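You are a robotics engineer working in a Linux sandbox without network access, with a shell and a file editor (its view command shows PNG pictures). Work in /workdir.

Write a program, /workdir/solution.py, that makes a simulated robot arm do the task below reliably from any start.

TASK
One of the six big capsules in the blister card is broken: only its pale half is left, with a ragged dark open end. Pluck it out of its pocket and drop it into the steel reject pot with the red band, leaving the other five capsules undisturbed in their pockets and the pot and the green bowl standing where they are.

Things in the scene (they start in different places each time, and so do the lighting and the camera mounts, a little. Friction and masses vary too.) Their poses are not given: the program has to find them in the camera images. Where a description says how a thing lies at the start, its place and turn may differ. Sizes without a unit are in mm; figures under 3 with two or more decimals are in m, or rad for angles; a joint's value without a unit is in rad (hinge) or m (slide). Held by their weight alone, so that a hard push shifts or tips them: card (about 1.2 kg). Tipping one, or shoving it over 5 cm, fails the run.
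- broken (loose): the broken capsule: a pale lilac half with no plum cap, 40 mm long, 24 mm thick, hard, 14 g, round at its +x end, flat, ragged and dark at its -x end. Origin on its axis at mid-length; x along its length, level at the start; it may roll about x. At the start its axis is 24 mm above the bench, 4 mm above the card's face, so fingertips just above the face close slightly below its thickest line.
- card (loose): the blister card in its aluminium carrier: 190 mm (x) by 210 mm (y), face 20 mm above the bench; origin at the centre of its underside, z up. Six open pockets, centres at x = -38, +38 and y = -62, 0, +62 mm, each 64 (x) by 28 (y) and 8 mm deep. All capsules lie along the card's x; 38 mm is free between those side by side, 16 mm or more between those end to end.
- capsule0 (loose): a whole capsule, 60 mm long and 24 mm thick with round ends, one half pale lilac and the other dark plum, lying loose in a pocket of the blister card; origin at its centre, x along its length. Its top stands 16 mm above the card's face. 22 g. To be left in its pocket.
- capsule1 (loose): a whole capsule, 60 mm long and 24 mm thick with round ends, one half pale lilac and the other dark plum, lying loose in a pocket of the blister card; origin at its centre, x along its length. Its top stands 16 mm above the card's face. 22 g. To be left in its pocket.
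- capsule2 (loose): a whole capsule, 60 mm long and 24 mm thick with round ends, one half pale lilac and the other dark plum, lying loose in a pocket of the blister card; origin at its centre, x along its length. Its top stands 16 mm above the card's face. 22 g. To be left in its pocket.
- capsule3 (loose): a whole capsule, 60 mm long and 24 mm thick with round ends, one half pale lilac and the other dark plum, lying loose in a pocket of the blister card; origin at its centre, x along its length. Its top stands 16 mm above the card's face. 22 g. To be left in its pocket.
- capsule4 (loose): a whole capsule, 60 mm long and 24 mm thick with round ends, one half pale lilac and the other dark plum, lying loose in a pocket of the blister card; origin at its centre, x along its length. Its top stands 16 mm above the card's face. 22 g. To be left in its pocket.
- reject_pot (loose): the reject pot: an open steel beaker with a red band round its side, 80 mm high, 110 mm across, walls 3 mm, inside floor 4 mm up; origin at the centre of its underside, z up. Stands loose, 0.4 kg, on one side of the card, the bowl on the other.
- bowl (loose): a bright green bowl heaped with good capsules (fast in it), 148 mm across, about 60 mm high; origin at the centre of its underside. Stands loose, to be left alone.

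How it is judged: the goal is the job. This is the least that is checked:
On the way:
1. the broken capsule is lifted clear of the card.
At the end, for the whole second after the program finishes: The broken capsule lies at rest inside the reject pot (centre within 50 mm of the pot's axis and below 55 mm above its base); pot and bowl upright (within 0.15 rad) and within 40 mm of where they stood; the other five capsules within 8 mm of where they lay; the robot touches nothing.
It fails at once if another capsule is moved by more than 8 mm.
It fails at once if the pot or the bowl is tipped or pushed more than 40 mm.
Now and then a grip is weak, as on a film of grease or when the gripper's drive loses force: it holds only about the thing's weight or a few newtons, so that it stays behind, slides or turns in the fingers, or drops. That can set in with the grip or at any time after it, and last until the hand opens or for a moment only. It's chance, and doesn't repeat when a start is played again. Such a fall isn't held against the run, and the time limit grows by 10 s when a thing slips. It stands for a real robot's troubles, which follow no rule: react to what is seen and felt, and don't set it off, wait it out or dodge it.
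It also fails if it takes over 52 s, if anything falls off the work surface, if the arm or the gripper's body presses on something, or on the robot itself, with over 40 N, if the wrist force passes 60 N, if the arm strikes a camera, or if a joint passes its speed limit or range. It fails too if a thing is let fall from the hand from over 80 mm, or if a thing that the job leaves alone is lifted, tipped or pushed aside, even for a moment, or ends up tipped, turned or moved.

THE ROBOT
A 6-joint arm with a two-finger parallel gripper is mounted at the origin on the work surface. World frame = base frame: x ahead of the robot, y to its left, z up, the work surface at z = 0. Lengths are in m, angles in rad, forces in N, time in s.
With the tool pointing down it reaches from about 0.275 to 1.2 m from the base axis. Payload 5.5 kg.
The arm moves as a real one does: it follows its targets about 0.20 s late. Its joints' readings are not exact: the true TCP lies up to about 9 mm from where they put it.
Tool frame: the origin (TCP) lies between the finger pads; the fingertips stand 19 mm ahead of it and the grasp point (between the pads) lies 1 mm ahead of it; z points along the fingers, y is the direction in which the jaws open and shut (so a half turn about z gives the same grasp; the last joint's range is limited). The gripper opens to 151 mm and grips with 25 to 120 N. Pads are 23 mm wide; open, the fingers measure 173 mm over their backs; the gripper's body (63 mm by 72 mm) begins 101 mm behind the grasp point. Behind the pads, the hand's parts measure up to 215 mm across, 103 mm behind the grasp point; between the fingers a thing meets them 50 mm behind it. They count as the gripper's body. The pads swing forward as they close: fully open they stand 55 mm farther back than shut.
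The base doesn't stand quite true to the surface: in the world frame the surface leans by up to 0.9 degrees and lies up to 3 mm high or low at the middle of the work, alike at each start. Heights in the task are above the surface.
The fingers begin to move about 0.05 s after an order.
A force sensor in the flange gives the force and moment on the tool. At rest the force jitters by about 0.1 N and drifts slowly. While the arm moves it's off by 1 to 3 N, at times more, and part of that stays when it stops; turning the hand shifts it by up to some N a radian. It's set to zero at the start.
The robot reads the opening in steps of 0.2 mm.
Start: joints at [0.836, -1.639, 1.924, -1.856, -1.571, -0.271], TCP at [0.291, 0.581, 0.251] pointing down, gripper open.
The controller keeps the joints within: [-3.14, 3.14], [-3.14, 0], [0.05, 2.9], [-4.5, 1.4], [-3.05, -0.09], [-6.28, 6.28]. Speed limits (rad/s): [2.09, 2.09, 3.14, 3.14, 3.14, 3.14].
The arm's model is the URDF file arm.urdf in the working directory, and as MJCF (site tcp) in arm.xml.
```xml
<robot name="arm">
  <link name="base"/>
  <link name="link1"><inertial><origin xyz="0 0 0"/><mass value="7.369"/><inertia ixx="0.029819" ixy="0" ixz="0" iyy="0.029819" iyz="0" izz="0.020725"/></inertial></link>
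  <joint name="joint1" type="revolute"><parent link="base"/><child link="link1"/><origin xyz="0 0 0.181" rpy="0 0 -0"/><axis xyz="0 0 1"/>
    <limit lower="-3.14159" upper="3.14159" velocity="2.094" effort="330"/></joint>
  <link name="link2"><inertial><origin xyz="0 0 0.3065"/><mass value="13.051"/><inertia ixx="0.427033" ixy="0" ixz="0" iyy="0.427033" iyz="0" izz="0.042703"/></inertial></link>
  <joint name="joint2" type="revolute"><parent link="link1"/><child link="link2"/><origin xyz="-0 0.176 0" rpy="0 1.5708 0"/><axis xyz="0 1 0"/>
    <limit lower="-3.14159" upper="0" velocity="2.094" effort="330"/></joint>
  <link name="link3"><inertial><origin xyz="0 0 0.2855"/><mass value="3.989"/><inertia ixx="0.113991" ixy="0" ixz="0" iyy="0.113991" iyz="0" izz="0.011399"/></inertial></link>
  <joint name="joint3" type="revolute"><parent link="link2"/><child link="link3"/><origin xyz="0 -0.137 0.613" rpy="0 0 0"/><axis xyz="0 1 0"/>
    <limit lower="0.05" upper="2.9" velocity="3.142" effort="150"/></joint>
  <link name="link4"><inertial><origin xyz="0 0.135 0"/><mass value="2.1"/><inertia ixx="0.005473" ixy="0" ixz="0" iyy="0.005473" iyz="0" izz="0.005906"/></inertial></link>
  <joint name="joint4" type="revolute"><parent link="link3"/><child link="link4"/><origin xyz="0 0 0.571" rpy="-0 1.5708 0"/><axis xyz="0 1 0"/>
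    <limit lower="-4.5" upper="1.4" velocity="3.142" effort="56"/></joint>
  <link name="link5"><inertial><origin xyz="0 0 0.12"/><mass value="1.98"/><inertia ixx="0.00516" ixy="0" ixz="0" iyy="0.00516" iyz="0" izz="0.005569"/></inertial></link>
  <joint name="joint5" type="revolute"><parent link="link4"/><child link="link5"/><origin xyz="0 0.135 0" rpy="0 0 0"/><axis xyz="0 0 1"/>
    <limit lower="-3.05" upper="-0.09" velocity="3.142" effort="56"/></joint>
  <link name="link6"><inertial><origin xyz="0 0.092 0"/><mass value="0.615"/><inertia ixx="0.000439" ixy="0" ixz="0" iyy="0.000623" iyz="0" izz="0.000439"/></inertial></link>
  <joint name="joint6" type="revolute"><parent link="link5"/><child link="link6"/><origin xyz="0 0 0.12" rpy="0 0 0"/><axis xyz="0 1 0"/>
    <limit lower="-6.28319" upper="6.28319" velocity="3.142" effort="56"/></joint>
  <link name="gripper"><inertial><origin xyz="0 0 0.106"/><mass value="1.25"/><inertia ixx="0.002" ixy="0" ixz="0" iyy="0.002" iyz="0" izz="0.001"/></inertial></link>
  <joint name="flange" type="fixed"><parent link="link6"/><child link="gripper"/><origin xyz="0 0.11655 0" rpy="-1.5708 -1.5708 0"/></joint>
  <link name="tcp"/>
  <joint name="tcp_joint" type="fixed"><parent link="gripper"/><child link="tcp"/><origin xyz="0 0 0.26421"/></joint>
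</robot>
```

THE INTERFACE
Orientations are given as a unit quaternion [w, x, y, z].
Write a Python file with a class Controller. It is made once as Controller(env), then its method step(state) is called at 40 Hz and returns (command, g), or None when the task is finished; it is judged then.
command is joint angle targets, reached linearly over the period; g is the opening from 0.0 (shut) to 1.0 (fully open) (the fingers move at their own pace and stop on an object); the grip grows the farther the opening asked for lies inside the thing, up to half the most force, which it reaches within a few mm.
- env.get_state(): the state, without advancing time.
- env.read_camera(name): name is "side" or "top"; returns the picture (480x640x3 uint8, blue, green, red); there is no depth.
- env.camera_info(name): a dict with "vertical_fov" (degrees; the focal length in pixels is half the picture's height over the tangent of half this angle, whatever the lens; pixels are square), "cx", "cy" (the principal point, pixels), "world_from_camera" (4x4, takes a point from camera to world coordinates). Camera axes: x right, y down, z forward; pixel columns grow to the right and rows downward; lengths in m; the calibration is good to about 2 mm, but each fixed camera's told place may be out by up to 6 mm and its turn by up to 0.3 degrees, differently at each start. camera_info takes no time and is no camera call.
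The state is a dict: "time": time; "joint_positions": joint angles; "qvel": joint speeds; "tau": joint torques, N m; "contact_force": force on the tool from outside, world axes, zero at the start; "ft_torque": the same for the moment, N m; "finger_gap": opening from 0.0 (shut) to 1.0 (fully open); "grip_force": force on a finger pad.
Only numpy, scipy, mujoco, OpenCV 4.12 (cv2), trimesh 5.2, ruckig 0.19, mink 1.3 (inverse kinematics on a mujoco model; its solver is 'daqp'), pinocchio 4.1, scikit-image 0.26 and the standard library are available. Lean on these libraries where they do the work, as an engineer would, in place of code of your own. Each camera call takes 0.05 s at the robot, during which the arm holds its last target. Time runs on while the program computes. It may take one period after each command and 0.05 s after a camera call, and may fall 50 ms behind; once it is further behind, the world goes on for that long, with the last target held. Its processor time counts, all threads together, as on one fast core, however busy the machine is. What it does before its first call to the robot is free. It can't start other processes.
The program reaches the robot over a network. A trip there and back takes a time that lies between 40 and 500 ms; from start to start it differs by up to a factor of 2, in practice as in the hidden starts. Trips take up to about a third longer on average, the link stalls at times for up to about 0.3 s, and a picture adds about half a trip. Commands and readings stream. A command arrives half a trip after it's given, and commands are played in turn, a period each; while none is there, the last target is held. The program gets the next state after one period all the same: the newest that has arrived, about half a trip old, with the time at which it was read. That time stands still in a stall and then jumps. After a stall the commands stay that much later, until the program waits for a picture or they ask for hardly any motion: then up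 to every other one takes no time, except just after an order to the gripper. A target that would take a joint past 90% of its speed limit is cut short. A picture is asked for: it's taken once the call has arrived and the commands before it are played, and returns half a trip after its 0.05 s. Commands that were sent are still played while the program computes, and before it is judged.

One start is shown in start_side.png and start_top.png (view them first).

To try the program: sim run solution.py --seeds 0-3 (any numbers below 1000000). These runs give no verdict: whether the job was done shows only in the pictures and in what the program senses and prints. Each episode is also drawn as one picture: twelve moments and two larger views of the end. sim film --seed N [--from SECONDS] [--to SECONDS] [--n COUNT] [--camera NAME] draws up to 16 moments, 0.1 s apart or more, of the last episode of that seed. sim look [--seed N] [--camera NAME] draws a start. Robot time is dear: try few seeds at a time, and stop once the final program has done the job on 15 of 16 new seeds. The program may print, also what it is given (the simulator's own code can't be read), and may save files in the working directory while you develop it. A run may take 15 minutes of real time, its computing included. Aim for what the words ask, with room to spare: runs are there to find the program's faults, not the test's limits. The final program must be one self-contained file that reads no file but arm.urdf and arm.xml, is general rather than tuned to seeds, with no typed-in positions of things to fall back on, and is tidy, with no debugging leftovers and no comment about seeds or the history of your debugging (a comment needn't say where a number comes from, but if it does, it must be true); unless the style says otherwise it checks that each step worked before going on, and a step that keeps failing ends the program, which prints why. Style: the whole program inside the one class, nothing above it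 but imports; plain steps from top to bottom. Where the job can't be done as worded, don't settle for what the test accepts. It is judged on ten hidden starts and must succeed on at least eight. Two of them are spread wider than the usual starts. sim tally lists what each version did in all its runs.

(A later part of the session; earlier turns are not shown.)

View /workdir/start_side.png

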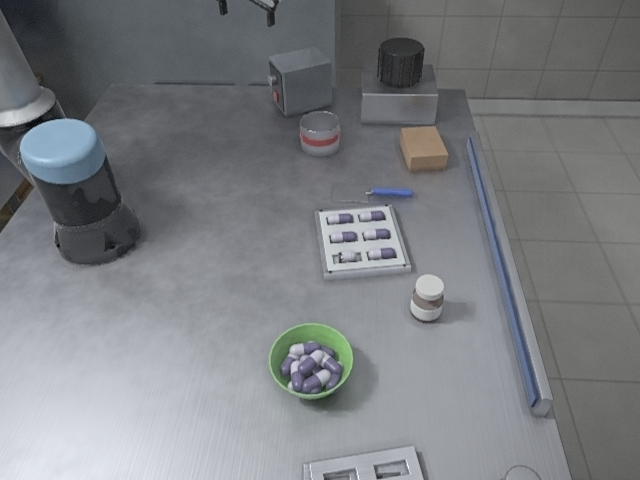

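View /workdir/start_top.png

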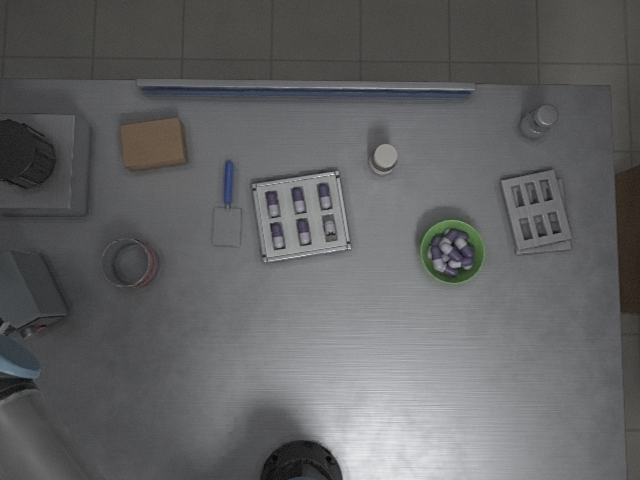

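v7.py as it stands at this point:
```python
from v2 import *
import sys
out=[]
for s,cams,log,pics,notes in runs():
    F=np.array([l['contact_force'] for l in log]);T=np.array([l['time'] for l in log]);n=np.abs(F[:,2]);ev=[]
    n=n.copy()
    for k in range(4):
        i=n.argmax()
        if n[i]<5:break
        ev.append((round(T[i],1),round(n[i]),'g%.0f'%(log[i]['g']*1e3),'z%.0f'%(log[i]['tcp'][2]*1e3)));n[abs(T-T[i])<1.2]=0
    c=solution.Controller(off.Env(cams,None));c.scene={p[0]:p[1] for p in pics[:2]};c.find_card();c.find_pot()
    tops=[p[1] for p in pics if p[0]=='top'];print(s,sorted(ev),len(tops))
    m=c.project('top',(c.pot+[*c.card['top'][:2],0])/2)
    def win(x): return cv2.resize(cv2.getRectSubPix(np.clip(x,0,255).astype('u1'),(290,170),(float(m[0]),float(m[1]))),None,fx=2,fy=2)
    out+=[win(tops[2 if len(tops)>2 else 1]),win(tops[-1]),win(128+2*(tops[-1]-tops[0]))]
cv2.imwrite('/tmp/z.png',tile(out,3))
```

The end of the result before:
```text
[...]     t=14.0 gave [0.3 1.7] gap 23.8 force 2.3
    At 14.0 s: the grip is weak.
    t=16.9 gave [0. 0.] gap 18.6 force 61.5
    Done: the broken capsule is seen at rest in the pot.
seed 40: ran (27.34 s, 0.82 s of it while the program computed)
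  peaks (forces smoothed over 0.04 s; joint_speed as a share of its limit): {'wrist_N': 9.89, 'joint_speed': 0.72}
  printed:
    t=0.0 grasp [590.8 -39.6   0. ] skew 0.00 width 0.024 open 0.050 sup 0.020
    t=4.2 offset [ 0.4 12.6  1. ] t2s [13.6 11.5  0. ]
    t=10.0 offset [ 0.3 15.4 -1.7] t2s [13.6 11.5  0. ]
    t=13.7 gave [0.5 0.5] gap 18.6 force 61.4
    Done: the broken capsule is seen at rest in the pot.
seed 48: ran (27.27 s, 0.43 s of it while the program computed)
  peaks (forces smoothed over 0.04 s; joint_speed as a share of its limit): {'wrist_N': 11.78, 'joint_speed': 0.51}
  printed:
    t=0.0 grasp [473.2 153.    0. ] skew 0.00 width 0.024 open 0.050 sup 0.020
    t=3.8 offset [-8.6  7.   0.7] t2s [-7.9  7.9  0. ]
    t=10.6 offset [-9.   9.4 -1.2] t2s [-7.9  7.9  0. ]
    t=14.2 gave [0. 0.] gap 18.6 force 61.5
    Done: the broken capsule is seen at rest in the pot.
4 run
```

```bash
cd /workdir; sed "s/d>.02+h\*(D-.12)/d>.016+h*.03/" drop.txt > drop2.txt; (cat solution.py harness.txt drop2.txt; echo "MODE='carry'") > dev.py; sim run dev.py --seeds 17,18,21 | grep -v drawn;  (cat solution.py harness.txt drop.txt; echo "MODE='lift'") > dev.py; sim run dev.py --seeds 20 | grep -v drawn; python v7.py | sed 's/np.float64//g;s/data.r_[0-9]*.pkl//'
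```

View /tmp/z.png

```bash
cd /workdir; sed -n 1,330p solution.py
```

```text
seed 17: ran (51.38 s, 0.56 s of it while the program computed)
  peaks (forces smoothed over 0.04 s; joint_speed as a share of its limit): {'wrist_N': 11.86, 'joint_speed': 0.53}
  printed:
    t=0.0 grasp [665.7 -82.2   0. ] skew 0.00 width 0.024 open 0.050 sup 0.020
    t=4.1 offset [-5.8  5.5  1.1] t2s [ 6.8 -6.   0. ]
    t=10.3 offset [-5.6  7.8 -1.3] t2s [ 6.8 -6.   0. ]
    t=14.3 gave [0.2 1.7] gap 18.6 force 61.5
    LET GO 17.0 [ 662.  -120.   136.3 -106.3] 0.03810380179010987
    At 19.0 s: the capsule slipped on the way.
    t=23.1 grasp [ 660.8 -111.7   32. ] skew 1.57 width 0.040 open 0.066 sup 0.020
    t=26.6 offset [-5.   6.9 -1.4] t2s [ 6.8 -6.   0. ]
    t=33.9 offset [-5.   6.7 -1.2] t2s [ 6.8 -6.   0. ]
    t=37.1 gave [0. 0.] gap 36.9 force 61.2
    Done: the broken capsule is seen at rest in the pot.
seed 18: stopped at 30.32 s: the force at the wrist passed 60 N (30.32 s, 0.63 s of it while the program computed)
  peaks (forces smoothed over 0.04 s; joint_speed as a share of its limit): {'wrist_N': 60.54, 'joint_speed': 0.66}
  printed:
    t=0.0 grasp [487.   69.2   0. ] skew 0.00 width 0.024 open 0.050 sup 0.020
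    t=4.4 offset [-5.1 10.2  1.5] t2s [-1.1  3.1  0. ]
    t=10.2 offset [-5.5 14.2 -2. ] t2s [-1.1  3.1  0. ]
    t=14.1 gave [0.5 0.8] gap 22.7 force 14.2
    At 14.1 s: the grip is weak.
    t=17.2 gave [0. 0.] gap 18.6 force 61.4
    LET GO 19.9667 [ 520.3   95.2  137.  2563.7] 0.041348318289492585
    At 21.8 s: the capsule slipped on the way.
    t=25.3 grasp [718.9 297.9  12. ] skew 0.00 width 0.024 open 0.050 sup 0.000
    t=28.6 offset [-5.4 15.2 -1.8] t2s [-1.1  3.1  0. ]
    At 30.1 s: the fingertips did not land on the surface beside the capsule.
seed 21: ran (51.54 s, 0.55 s of it while the program computed)
  peaks (forces smoothed over 0.04 s; joint_speed as a share of its limit): {'wrist_N': 18.99, 'joint_speed': 0.54}
  printed:
    t=0.0 grasp [576.3  53.9   0. ] skew 0.00 width 0.024 open 0.050 sup 0.020
    t=3.8 offset [-7.6 -1.6  0.7] t2s [-10.9 -12.1   0. ]
    t=10.3 offset [-7.6  0.3 -0.9] t2s [-10.9 -12.1   0. ]
    t=14.0 gave [0. 0.] gap 18.6 force 61.5
    LET GO 16.8167 [587.4  97.7 135.9 423.5] 0.04342323920197958
    At 17.9 s: the capsule slipped on the way.
    t=21.0 grasp [565.5 164.4  12. ] skew 1.57 width 0.040 open 0.066 sup 0.000
    t=24.2 offset [-8.3 -0.6 -1.1] t2s [-10.9 -12.1   0. ]
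    t=32.8 offset [-8.3 -2.6  0.4] t2s [-10.9 -12.1   0. ]
    t=36.5 gave [0. 0.] gap 39.7 force 2.8
    At 36.5 s: the grip is weak.
    t=39.4 gave [0. 0.] gap 36.3 force 61.2
    Done: the broken capsule is seen at rest in the pot.
3 run
seed 20: ran (51.28 s, 0.64 s of it while the program computed)
  peaks (forces smoothed over 0.04 s; joint_speed as a share of its limit): {'wrist_N': 11.62, 'joint_speed': 0.53}
  printed:
    t=0.0 grasp [ 581. -169.    0.] skew 0.00 width 0.024 open 0.050 sup 0.020
    t=4.2 offset [-3.   0.9  0.2] t2s [ 1.1 -1.5  0. ]
    t=10.0 offset [-3.   3.5 -2.8] t2s [ 1.1 -1.5  0. ]
    t=13.7 gave [-0.1  0.4] gap 18.6 force 61.5
    LET GO 15.5667 [ 584.  -172.6  119.7  171.9] 0.004022327600666041
    At 19.6 s: the capsule slipped on the way.
    t=22.7 grasp [ 589.4 -167.6    0. ] skew 0.00 width 0.024 open 0.050 sup 0.020
    t=26.4 offset [-3.   3.5 -2.8] t2s [ 1.1 -1.5  0. ]
    t=33.6 offset [-3.   3.4 -2.7] t2s [ 1.1 -1.5  0. ]
    t=37.0 gave [-0.   0.2] gap 18.4 force 61.5
    Done: the broken capsule is seen at rest in the pot.
1 run
 [((10.2), 10, 'g50', 'z37')] 3
 [((10.8), 12, 'g50', 'z36')] 3
 [((10.0), 6, 'g50', 'z38')] 3
 [((10.0), 15, 'g50', 'z39'), ((16.1), 7, 'g8', 'z44')] 4
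 [((10.4), 10, 'g50', 'z36'), ((34.1), 13, 'g66', 'z33')] 5
 [((10.5), 12, 'g50', 'z36'), ((13.4), 5, 'g8', 'z40'), ((33.0), 20, 'g66', 'z11'), ((38.8), 7, 'g8', 'z19')] 5
 [((10.2), 11, 'g50', 'z38'), ((33.8), 11, 'g50', 'z38'), ((36.4), 7, 'g8', 'z42')] 5
```

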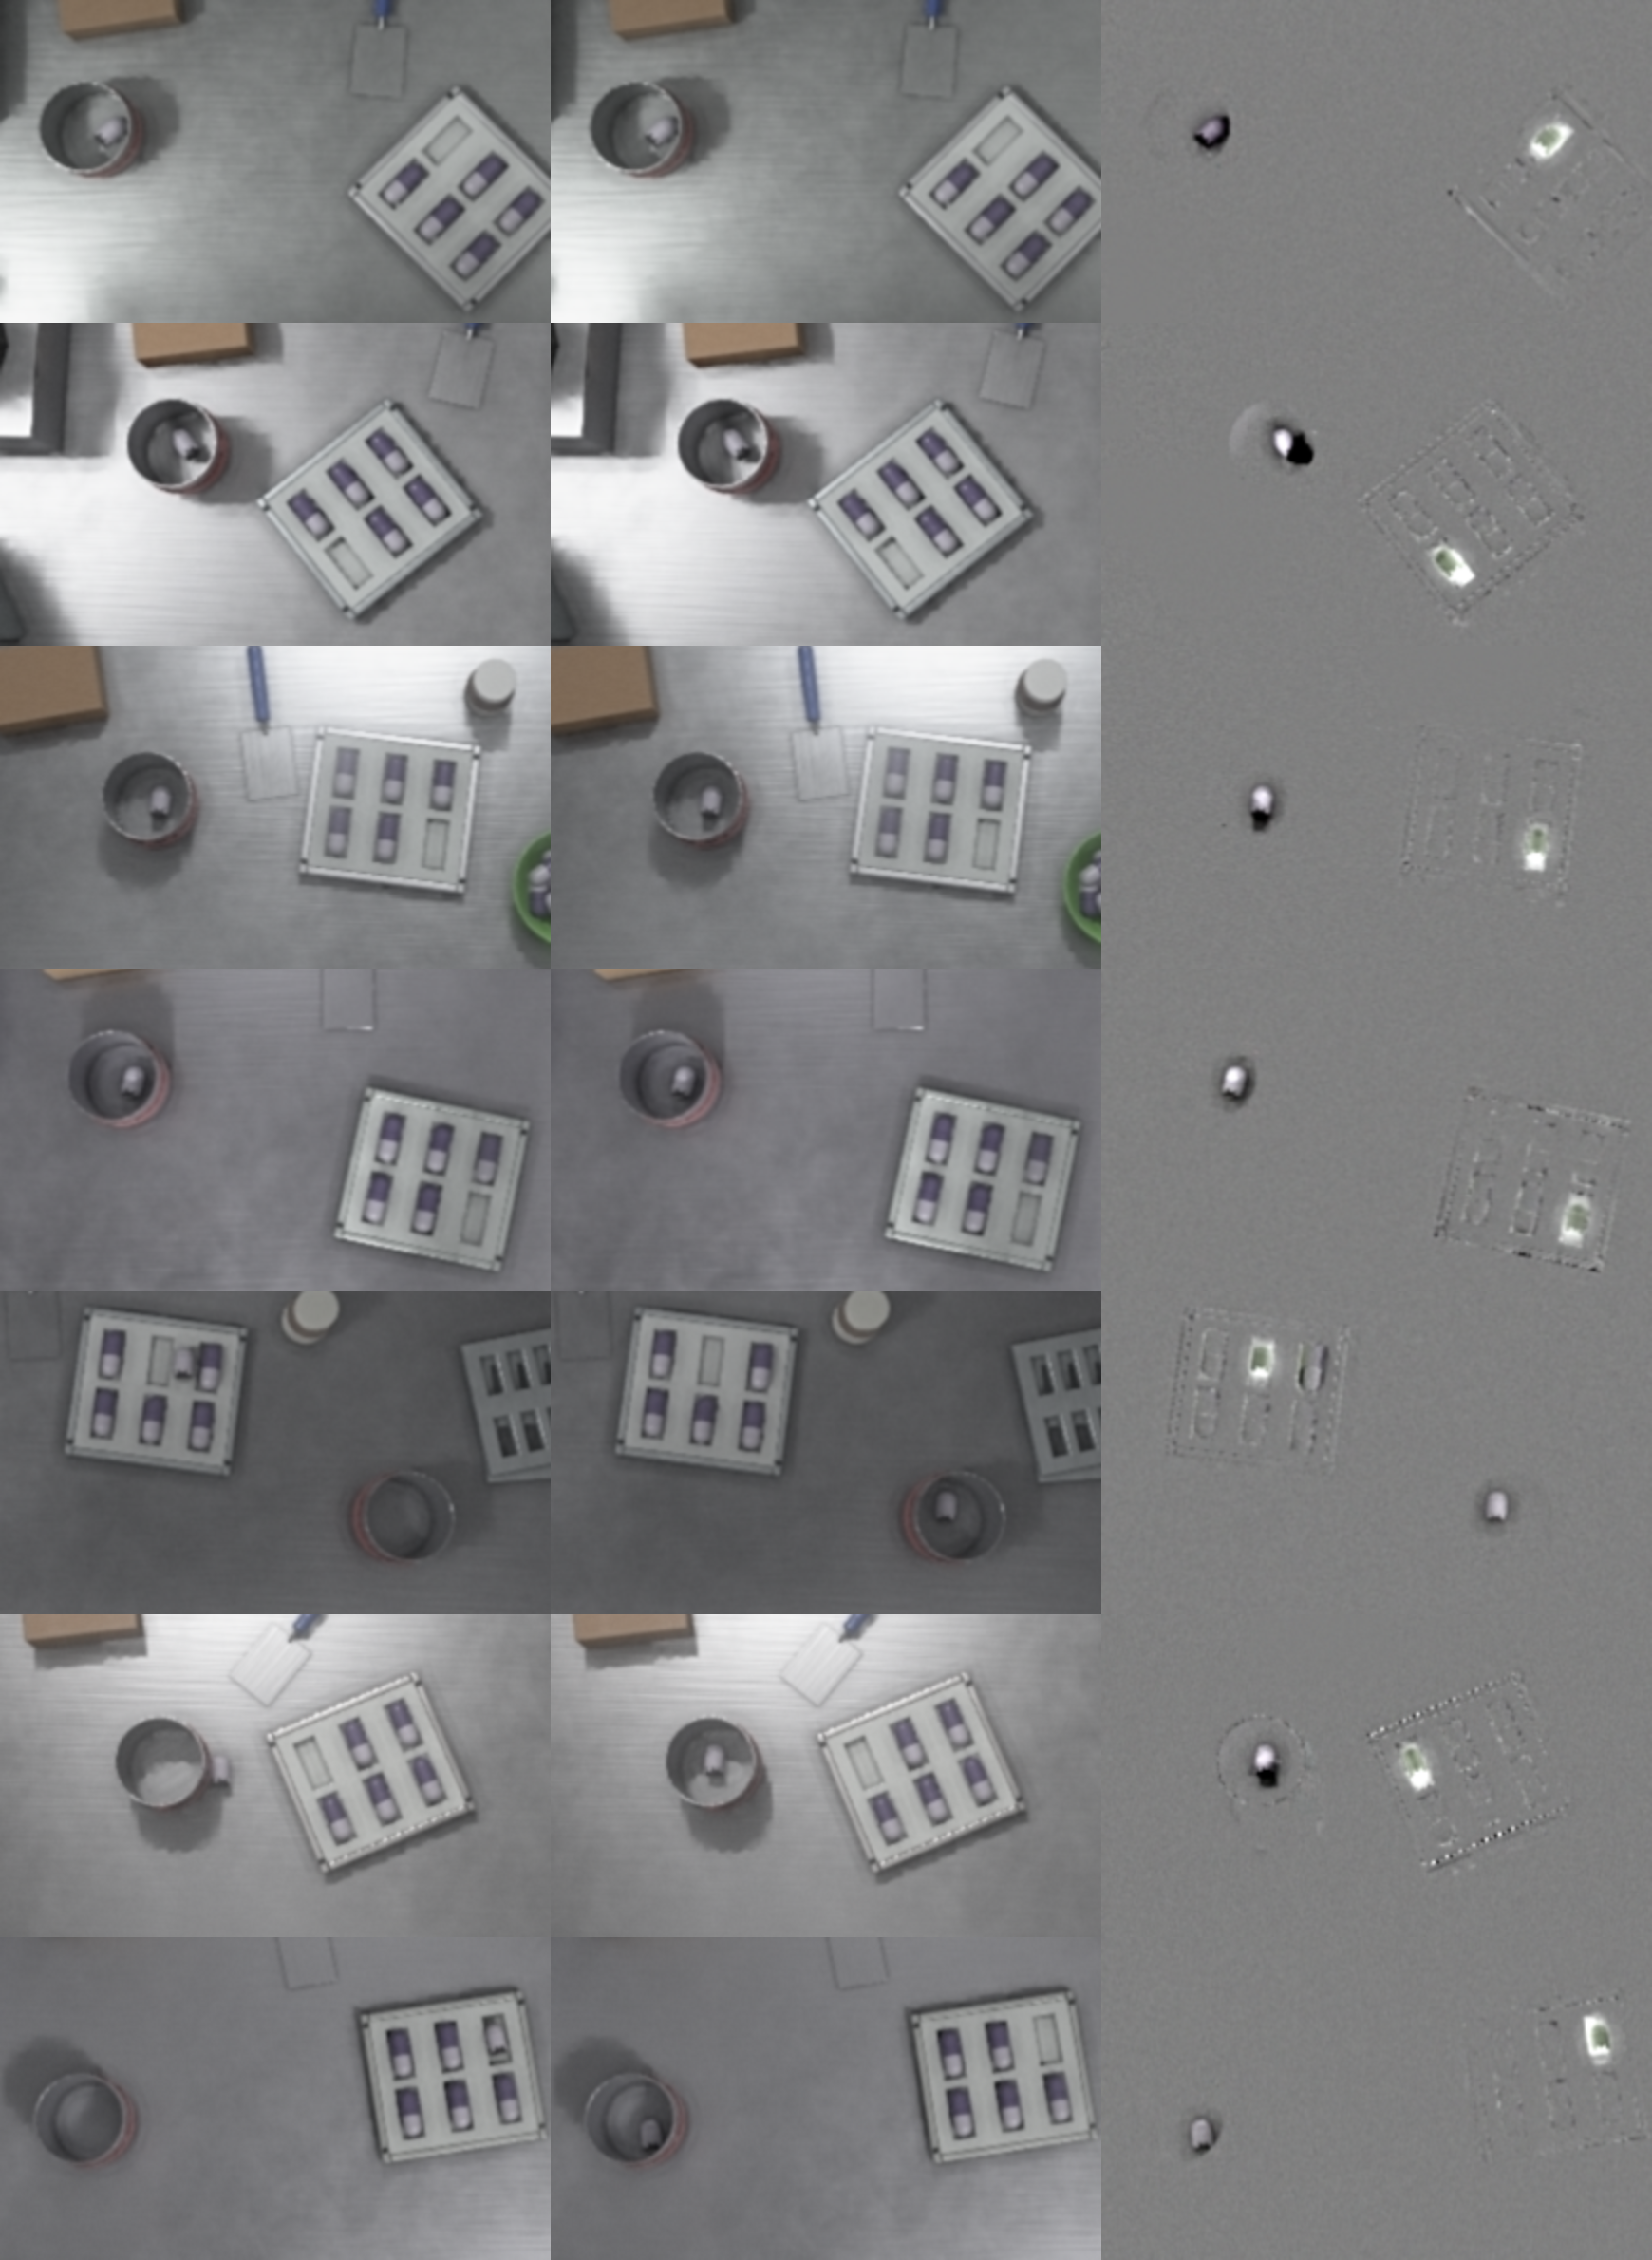

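```text
from itertools import product

import cv2
import mink
import mujoco
import numpy as np
import ruckig
from scipy.optimize import least_squares


class Controller:
    """Takes the broken capsule from the blister card to the reject pot.

    run() lists the steps. Steps that move the robot are generators which yield once a period.
    Things are placed as the side camera sees them. That camera also sees the hand, so the hand's
    offset from its joint readings is measured in the same frame and the errors cancel.
    A pose of the hand is (x, y, z, yaw), fingers down. Lengths are in m.
    """

    PERIOD = 0.025
    ATTEMPTS = 4
    FULL_GAP = 0.151
    SQUEEZE_GAP = 0.008
    EMPTY_GAP = 0.013
    RADIUS = 0.012
    FACE = 0.020
    POCKET_AXIS = 0.024
    POCKETS = np.array([(x, y, 0.0) for x in (-0.038, 0.038) for y in (-0.062, 0.0, 0.062)])
    CORNERS = np.array([(-1, -1, 0), (-1, 1, 0), (1, 1, 0), (1, -1, 0)])
    CARD_HALF = np.array([0.095, 0.105])
    POT_RADIUS = 0.055
    POT_HEIGHT = 0.080
    TRAVEL_Z = 0.200
    CARRY_Z = 0.135
    HOVER_Z = 0.078
    RELEASE_Z = 0.062

    def __init__(self, env):
        self.env = env
        self.model = mujoco.MjModel.from_xml_path("arm.xml")
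        self.data = mujoco.MjData(self.model)
        self.arm = mink.Configuration(self.model)
        self.tcp_task = mink.FrameTask("tcp", "site", position_cost=1.0, orientation_cost=1.0)
        self.cameras = {name: env.camera_info(name) for name in ("top", "side")}
        self.gap = self.FULL_GAP
        self.steps = self.run()

    def step(self, state):
        self.state = state
        try:
            next(self.steps)
        except StopIteration:
            return None
        except RuntimeError as reason:
            print(f"Stopped: {reason}.")
            return None
        return self.joint_targets(), self.gap / self.FULL_GAP

    # ---------------------------------------------------------------- the job

    def run(self):
        self.arm.update(self.state["joint_positions"])
        self.pose = self.measured_pose()
        lookout = self.pose.copy()

        self.scene = self.take_pictures()
        self.find_card()
        self.find_pot()
        self.offset = 0.5 * self.top_to_side
        self.blocked = []
        centre, yaw = self.pocket_centres[self.broken], self.card["side"][2]

        for _ in range(self.ATTEMPTS):
            trouble = yield from self.transfer(self.choose_grasp(centre, yaw))
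            if trouble:
                print(f"At {self.state['time']:.1f} s: {trouble}.")
            yield from self.withdraw(lookout)

            picture, spot = yield from self.watch_broken()
            if spot is None and trouble:
                raise RuntimeError("the broken capsule is nowhere to be seen")
            if spot is None:
                print("Done: the broken capsule was let go inside the pot and is nowhere outside it.")
                return
            if self.pot_distance(spot + self.top_to_side) < 0:
                print("Done: the broken capsule is seen at rest in the pot.")
                return
            centre, yaw = self.fit_broken(picture, spot)
        raise RuntimeError(f"the capsule is not in the pot after {self.ATTEMPTS} attempts")

    def transfer(self, grasp):
        """One attempt to bring the capsule to the pot. Returns what went wrong, or None."""
        point, yaw, width, opening, support = grasp
        yaw += np.pi * np.round((self.pose[3] - yaw) / np.pi)

        # Hover over the capsule and see where the hand really is.
        self.gap = opening
        yield from self.move(self.pose_over(point, self.TRAVEL_Z, yaw))
        yield from self.move(self.pose_over(point, self.HOVER_Z, yaw), pace=0.7)
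        yield from self.settle()
        sight = self.find_hand()
        if sight is None:
            return "the hand could not be made out in the side picture"
        self.update_offset(sight, [0.008, 0.008, 0.003])
        yield from self.move(self.pose_over(point, self.HOVER_Z - 0.006, yaw), pace=0.5)

        # Touch down beside the capsule: the height settles what the picture left open.
        touch_z = support + self.tip_length(opening)
        felt_z = yield from self.feel_down(touch_z - self.offset[2])
        if felt_z is None or abs(touch_z - felt_z) > 0.013:
            if not support:
                self.blocked.append((point, yaw))
            return "the fingertips did not land on the surface beside the capsule"
        self.offset[2] = touch_z - felt_z
        self.update_offset(sight, [1.0, 1.0, 1e-4])
        grip_z = support + self.tip_length(2 * self.RADIUS) + 0.0012
        self.pose[2] = grip_z - self.offset[2]
        yield from self.wait(0.3)
        yield from self.move(self.pose_over(point, grip_z, yaw), pace=0.3)
        yield from self.settle()

        # Grip, and grip afresh if the hold is weak.
        yield from self.close_centred(width)
        if self.holding() and self.state["grip_force"] < 20.0:
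            print(f"At {self.state['time']:.1f} s: the grip is weak.")
            self.gap = width + 0.012
            yield from self.wait(0.2)
            self.pose[2] = grip_z - self.offset[2]
            yield from self.wait(0.4)
            yield from self.close_centred(width)
        if not self.holding():
            return "the fingers closed on nothing"

        # Lift it, and carry it slowly enough that it would not roll far if it fell.
        yield from self.move(self.pose_over(point, self.HOVER_Z, yaw), pace=0.2)
        yield from self.wait(0.3)
        if not self.holding():
            return "the capsule stayed behind"
        yield from self.move(self.pose_over(point, self.CARRY_Z, yaw), pace=0.4)
        if not self.holding():
            return "the capsule slipped while being lifted"
        yield from self.move(self.pose_over(self.pot, self.CARRY_Z, yaw), pace=0.27)
        if not self.holding():
            return "the capsule slipped on the way"

        # Lower it into the pot and let go.
        if not (yield from self.lower_into_pot(yaw)):
            raise RuntimeError("the hand met something on its way into the pot")
        held = self.holding()
        self.gap = self.measured_gap() + 0.012 if held else self.gap
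        yield from self.wait(0.7)
        return None if held else "the capsule slipped over the pot"

    def withdraw(self, lookout):
        """Rise and go back to where the arm hides nothing from the cameras."""
        yield from self.move([*self.pose[:2], self.TRAVEL_Z, self.pose[3]], pace=0.8)
        self.gap = self.FULL_GAP
        yield from self.move(lookout)
        yield from self.settle()

    # ---------------------------------------------------------------- choosing a grasp

    def choose_grasp(self, centre, yaw):
        """The grasp (point, yaw, width, opening, support height) that leaves the fingers most room.

        Across the capsule is best, end to end next; askew it has to swing into line as the fingers close.
        """
        support = self.FACE if self.card_distance(centre) < 0 else 0.0
        middle = centre - 0.003 * self.turn(yaw)[:, 0]
        grey = np.log(self.scene["top"].mean(axis=2) + 8)
        edges = np.hypot(*np.gradient(cv2.GaussianBlur(grey, (0, 0), 0.8)))

        choices = []
        for skew in np.arange(12) * np.pi / 12:
            heading = yaw + skew
            if any(np.linalg.norm(middle - place) < 0.02 and abs(np.sin(heading - way)) < 0.6
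                   for place, way in self.blocked):
                continue
            width = self.RADIUS * (1 + abs(np.cos(skew))) + 0.028 * np.sin(skew)
            for shift, spare in product((0.0, 0.004, -0.004, 0.008, -0.008), (0.026, 0.016)):
                point = middle + shift * self.turn(heading)[:, 0]
                grasp = (point, heading, width, width + spare, support)
                room = self.finger_room(*grasp)
                # On the bench, an edge in the first picture where the fingers are to go means clutter.
                swept = self.footprint(point, heading, 0.013, width / 2 - 0.002, (width + spare) / 2 + 0.013)
                clutter = 0.0 if support else self.sample("top", edges, swept[None] - self.top_to_side).mean()
                merit = (min(room, 0.006) - 0.2 * clutter + 0.1 * spare - 0.25 * abs(shift)
                         - 0.001 * np.sin(skew) - 0.002 * abs(np.sin(2 * skew)))
                if room > 0:
                    choices.append((merit, grasp))
        if not choices:
            raise RuntimeError("there is no room for the fingers round the capsule")
        return max(choices, key=lambda choice: choice[0])[1]

    def finger_room(self, point, yaw, width, opening, support):
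        """Least distance from the lowered hand to the whole capsules, the pot and the card's edge."""
        pads = self.footprint(point, yaw, 0.0115, width / 2, opening / 2 + 0.011)
        links = self.footprint(point, yaw, 0.022, width / 2 + 0.010, opening / 2 + 0.032)
        room = min(self.capsule_distance(pads).min(), self.pot_distance(np.vstack([pads, links])).min())
        return room if support else min(room, self.card_distance(pads).min())

    def footprint(self, point, yaw, half_width, inner, outer):
        """Points covering a rectangle under each finger."""
        spots = [(x, jaw * y, 0) for x in np.linspace(-half_width, half_width, 9)
                 for y in np.linspace(inner, outer, 12) for jaw in (-1, 1)]
        return point + np.array(spots) @ self.turn(yaw).T

    def capsule_distance(self, points):
        """Distance from the nearest whole capsule, seen from above."""
        whole = np.delete(self.pocket_centres, self.broken, axis=0)
        local = np.abs((points[..., None, :] - whole) @ self.turn(self.card["side"][2]))
        return np.hypot(np.maximum(local[..., 0] - 0.018, 0), local[..., 1]).min(axis=-1) - self.RADIUS

    def pot_distance(self, points):
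        """Distance outside the pot's wall, negative inside it."""
        return np.linalg.norm((points - self.pot)[..., :2], axis=-1) - self.POT_RADIUS

    def card_distance(self, points):
        """Distance outside the card's outline, negative inside it."""
        x, y, yaw = self.card["side"]
        local = (points - np.array([x, y, 0])) @ self.turn(yaw)
        return (np.abs(local[..., :2]) - self.CARD_HALF).max(axis=-1)

    # ---------------------------------------------------------------- moving and feeling

    def move(self, goal, pace=1.0):
        """A smooth move, planned in polar coordinates about the base."""
        def polar(pose):
            return [np.hypot(pose[0], pose[1]), np.arctan2(pose[1], pose[0]), pose[2], pose[3]]

        plan = ruckig.InputParameter(4)
        plan.current_position, plan.target_position = polar(self.pose), polar(goal)
        plan.max_velocity = pace * np.array([0.4, 1.1, 0.3, 1.2])
        plan.max_acceleration = pace * np.array([1.2, 2.5, 1.2, 3.0])
        plan.max_jerk = pace * np.array([8.0, 15.0, 8.0, 20.0])
        plan.synchronization = ruckig.Synchronization.Phase
        path = ruckig.Trajectory(4)
        ruckig.Ruckig(4).calculate(plan, path)
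        for t in np.arange(self.PERIOD, path.duration + self.PERIOD, self.PERIOD):
            reach, bearing, z, yaw = path.at_time(min(t, path.duration))[0]
            self.pose = np.array([reach * np.cos(bearing), reach * np.sin(bearing), z, yaw])
            yield

    def wait(self, seconds):
        """Hold the targets until the robot's own clock has advanced this far."""
        end = self.state["time"] + seconds
        while self.state["time"] < end:
            yield

    def settle(self):
        for _ in range(120):
            if np.linalg.norm((self.measured_pose() - self.pose)[:3]) < 0.0004:
                return
            yield
        raise RuntimeError("the arm does not reach its target")

    def feel_down(self, expected_z):
        """Descend ever more slowly until the fingertips touch. Returns the height read then, or None."""
        forces = []
        while self.pose[2] > expected_z - 0.016:
            z = self.measured_pose()[2]
            forces.append(self.state["contact_force"][2])
            if self.state["grip_force"] > 1.0 or forces[-1] - np.median(forces[-30:]) > 6.0:
                self.pose[2] = z + 0.002
                return z
            speed = max(0.5 * (self.pose[2] - expected_z), 0.0025)
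            if z - self.pose[2] < 0.55 * speed:  # never run far ahead of the readings
                self.pose[2] -= speed * self.PERIOD
            yield
        return None

    def close_centred(self, width):
        """Close slowly; if one finger meets the capsule first, give way to it. Then squeeze."""
        jaw = self.turn(self.pose[3])[:, 1]
        rest = self.state["ft_torque"].copy()
        for _ in range(200):
            # A sideways push on the fingertips shows more cleanly in the moment than in the force.
            push = np.cross([0, 0, 1], self.state["ft_torque"] - rest) @ jaw / 0.3
            if self.state["grip_force"] > 5.0 or self.gap < 2 * self.RADIUS - 0.004:
                break
            if abs(push) > 0.7:
                self.pose[:3] += np.sign(push) * 0.004 * self.PERIOD * jaw
            else:
                self.gap -= (0.030 if self.gap > width + 0.012 else 0.010) * self.PERIOD
            yield
        # The pads swing forward as they squeeze, so make room for that first.
        self.pose[2] += 0.001
        yield from self.wait(0.2)
        self.gap = self.SQUEEZE_GAP
        yield from self.wait(0.6)

    def lower_into_pot(self, yaw):
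        """Returns whether the hand got down without meeting anything."""
        yield from self.settle()
        rest = self.state["contact_force"].copy()
        for _ in self.move(self.pose_over(self.pot, self.RELEASE_Z, yaw), pace=0.15):
            if np.linalg.norm(self.state["contact_force"] - rest) > 8.0:
                self.pose = self.measured_pose()
                yield from self.move(self.pose + [0, 0, 0.03, 0])
                return False
            yield
        yield from self.settle()
        return True

    def holding(self):
        return self.measured_gap() > self.EMPTY_GAP

    def measured_gap(self):
        return self.state["finger_gap"] * self.FULL_GAP

    def measured_pose(self):
        self.data.qpos[:] = self.state["joint_positions"]
        mujoco.mj_kinematics(self.model, self.data)
        tcp = self.data.site("tcp")
        return np.array([*tcp.xpos, np.arctan2(tcp.xmat[3], tcp.xmat[0])])

    def pose_over(self, point, z, yaw):
        return np.array([*(np.array([point[0], point[1], z]) - self.offset), yaw])

    def joint_targets(self):
        rotation = mink.SO3.from_matrix(self.turn(self.pose[3]) @ np.diag([1.0, -1.0, -1.0]))
        self.tcp_task.set_target(mink.SE3.from_rotation_and_translation(rotation, self.pose[:3]))
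        for _ in range(2):
            self.arm.integrate_inplace(mink.solve_ik(self.arm, [self.tcp_task], 1.0, "daqp", 1e-9), 1.0)
        return self.arm.q

    @staticmethod
    def tip_length(gap):
        """How far the fingertips stand ahead of the TCP; they swing on 80 mm links."""
        return 0.019 - 0.080 + np.sqrt(0.080 ** 2 - (gap / 2) ** 2)
```

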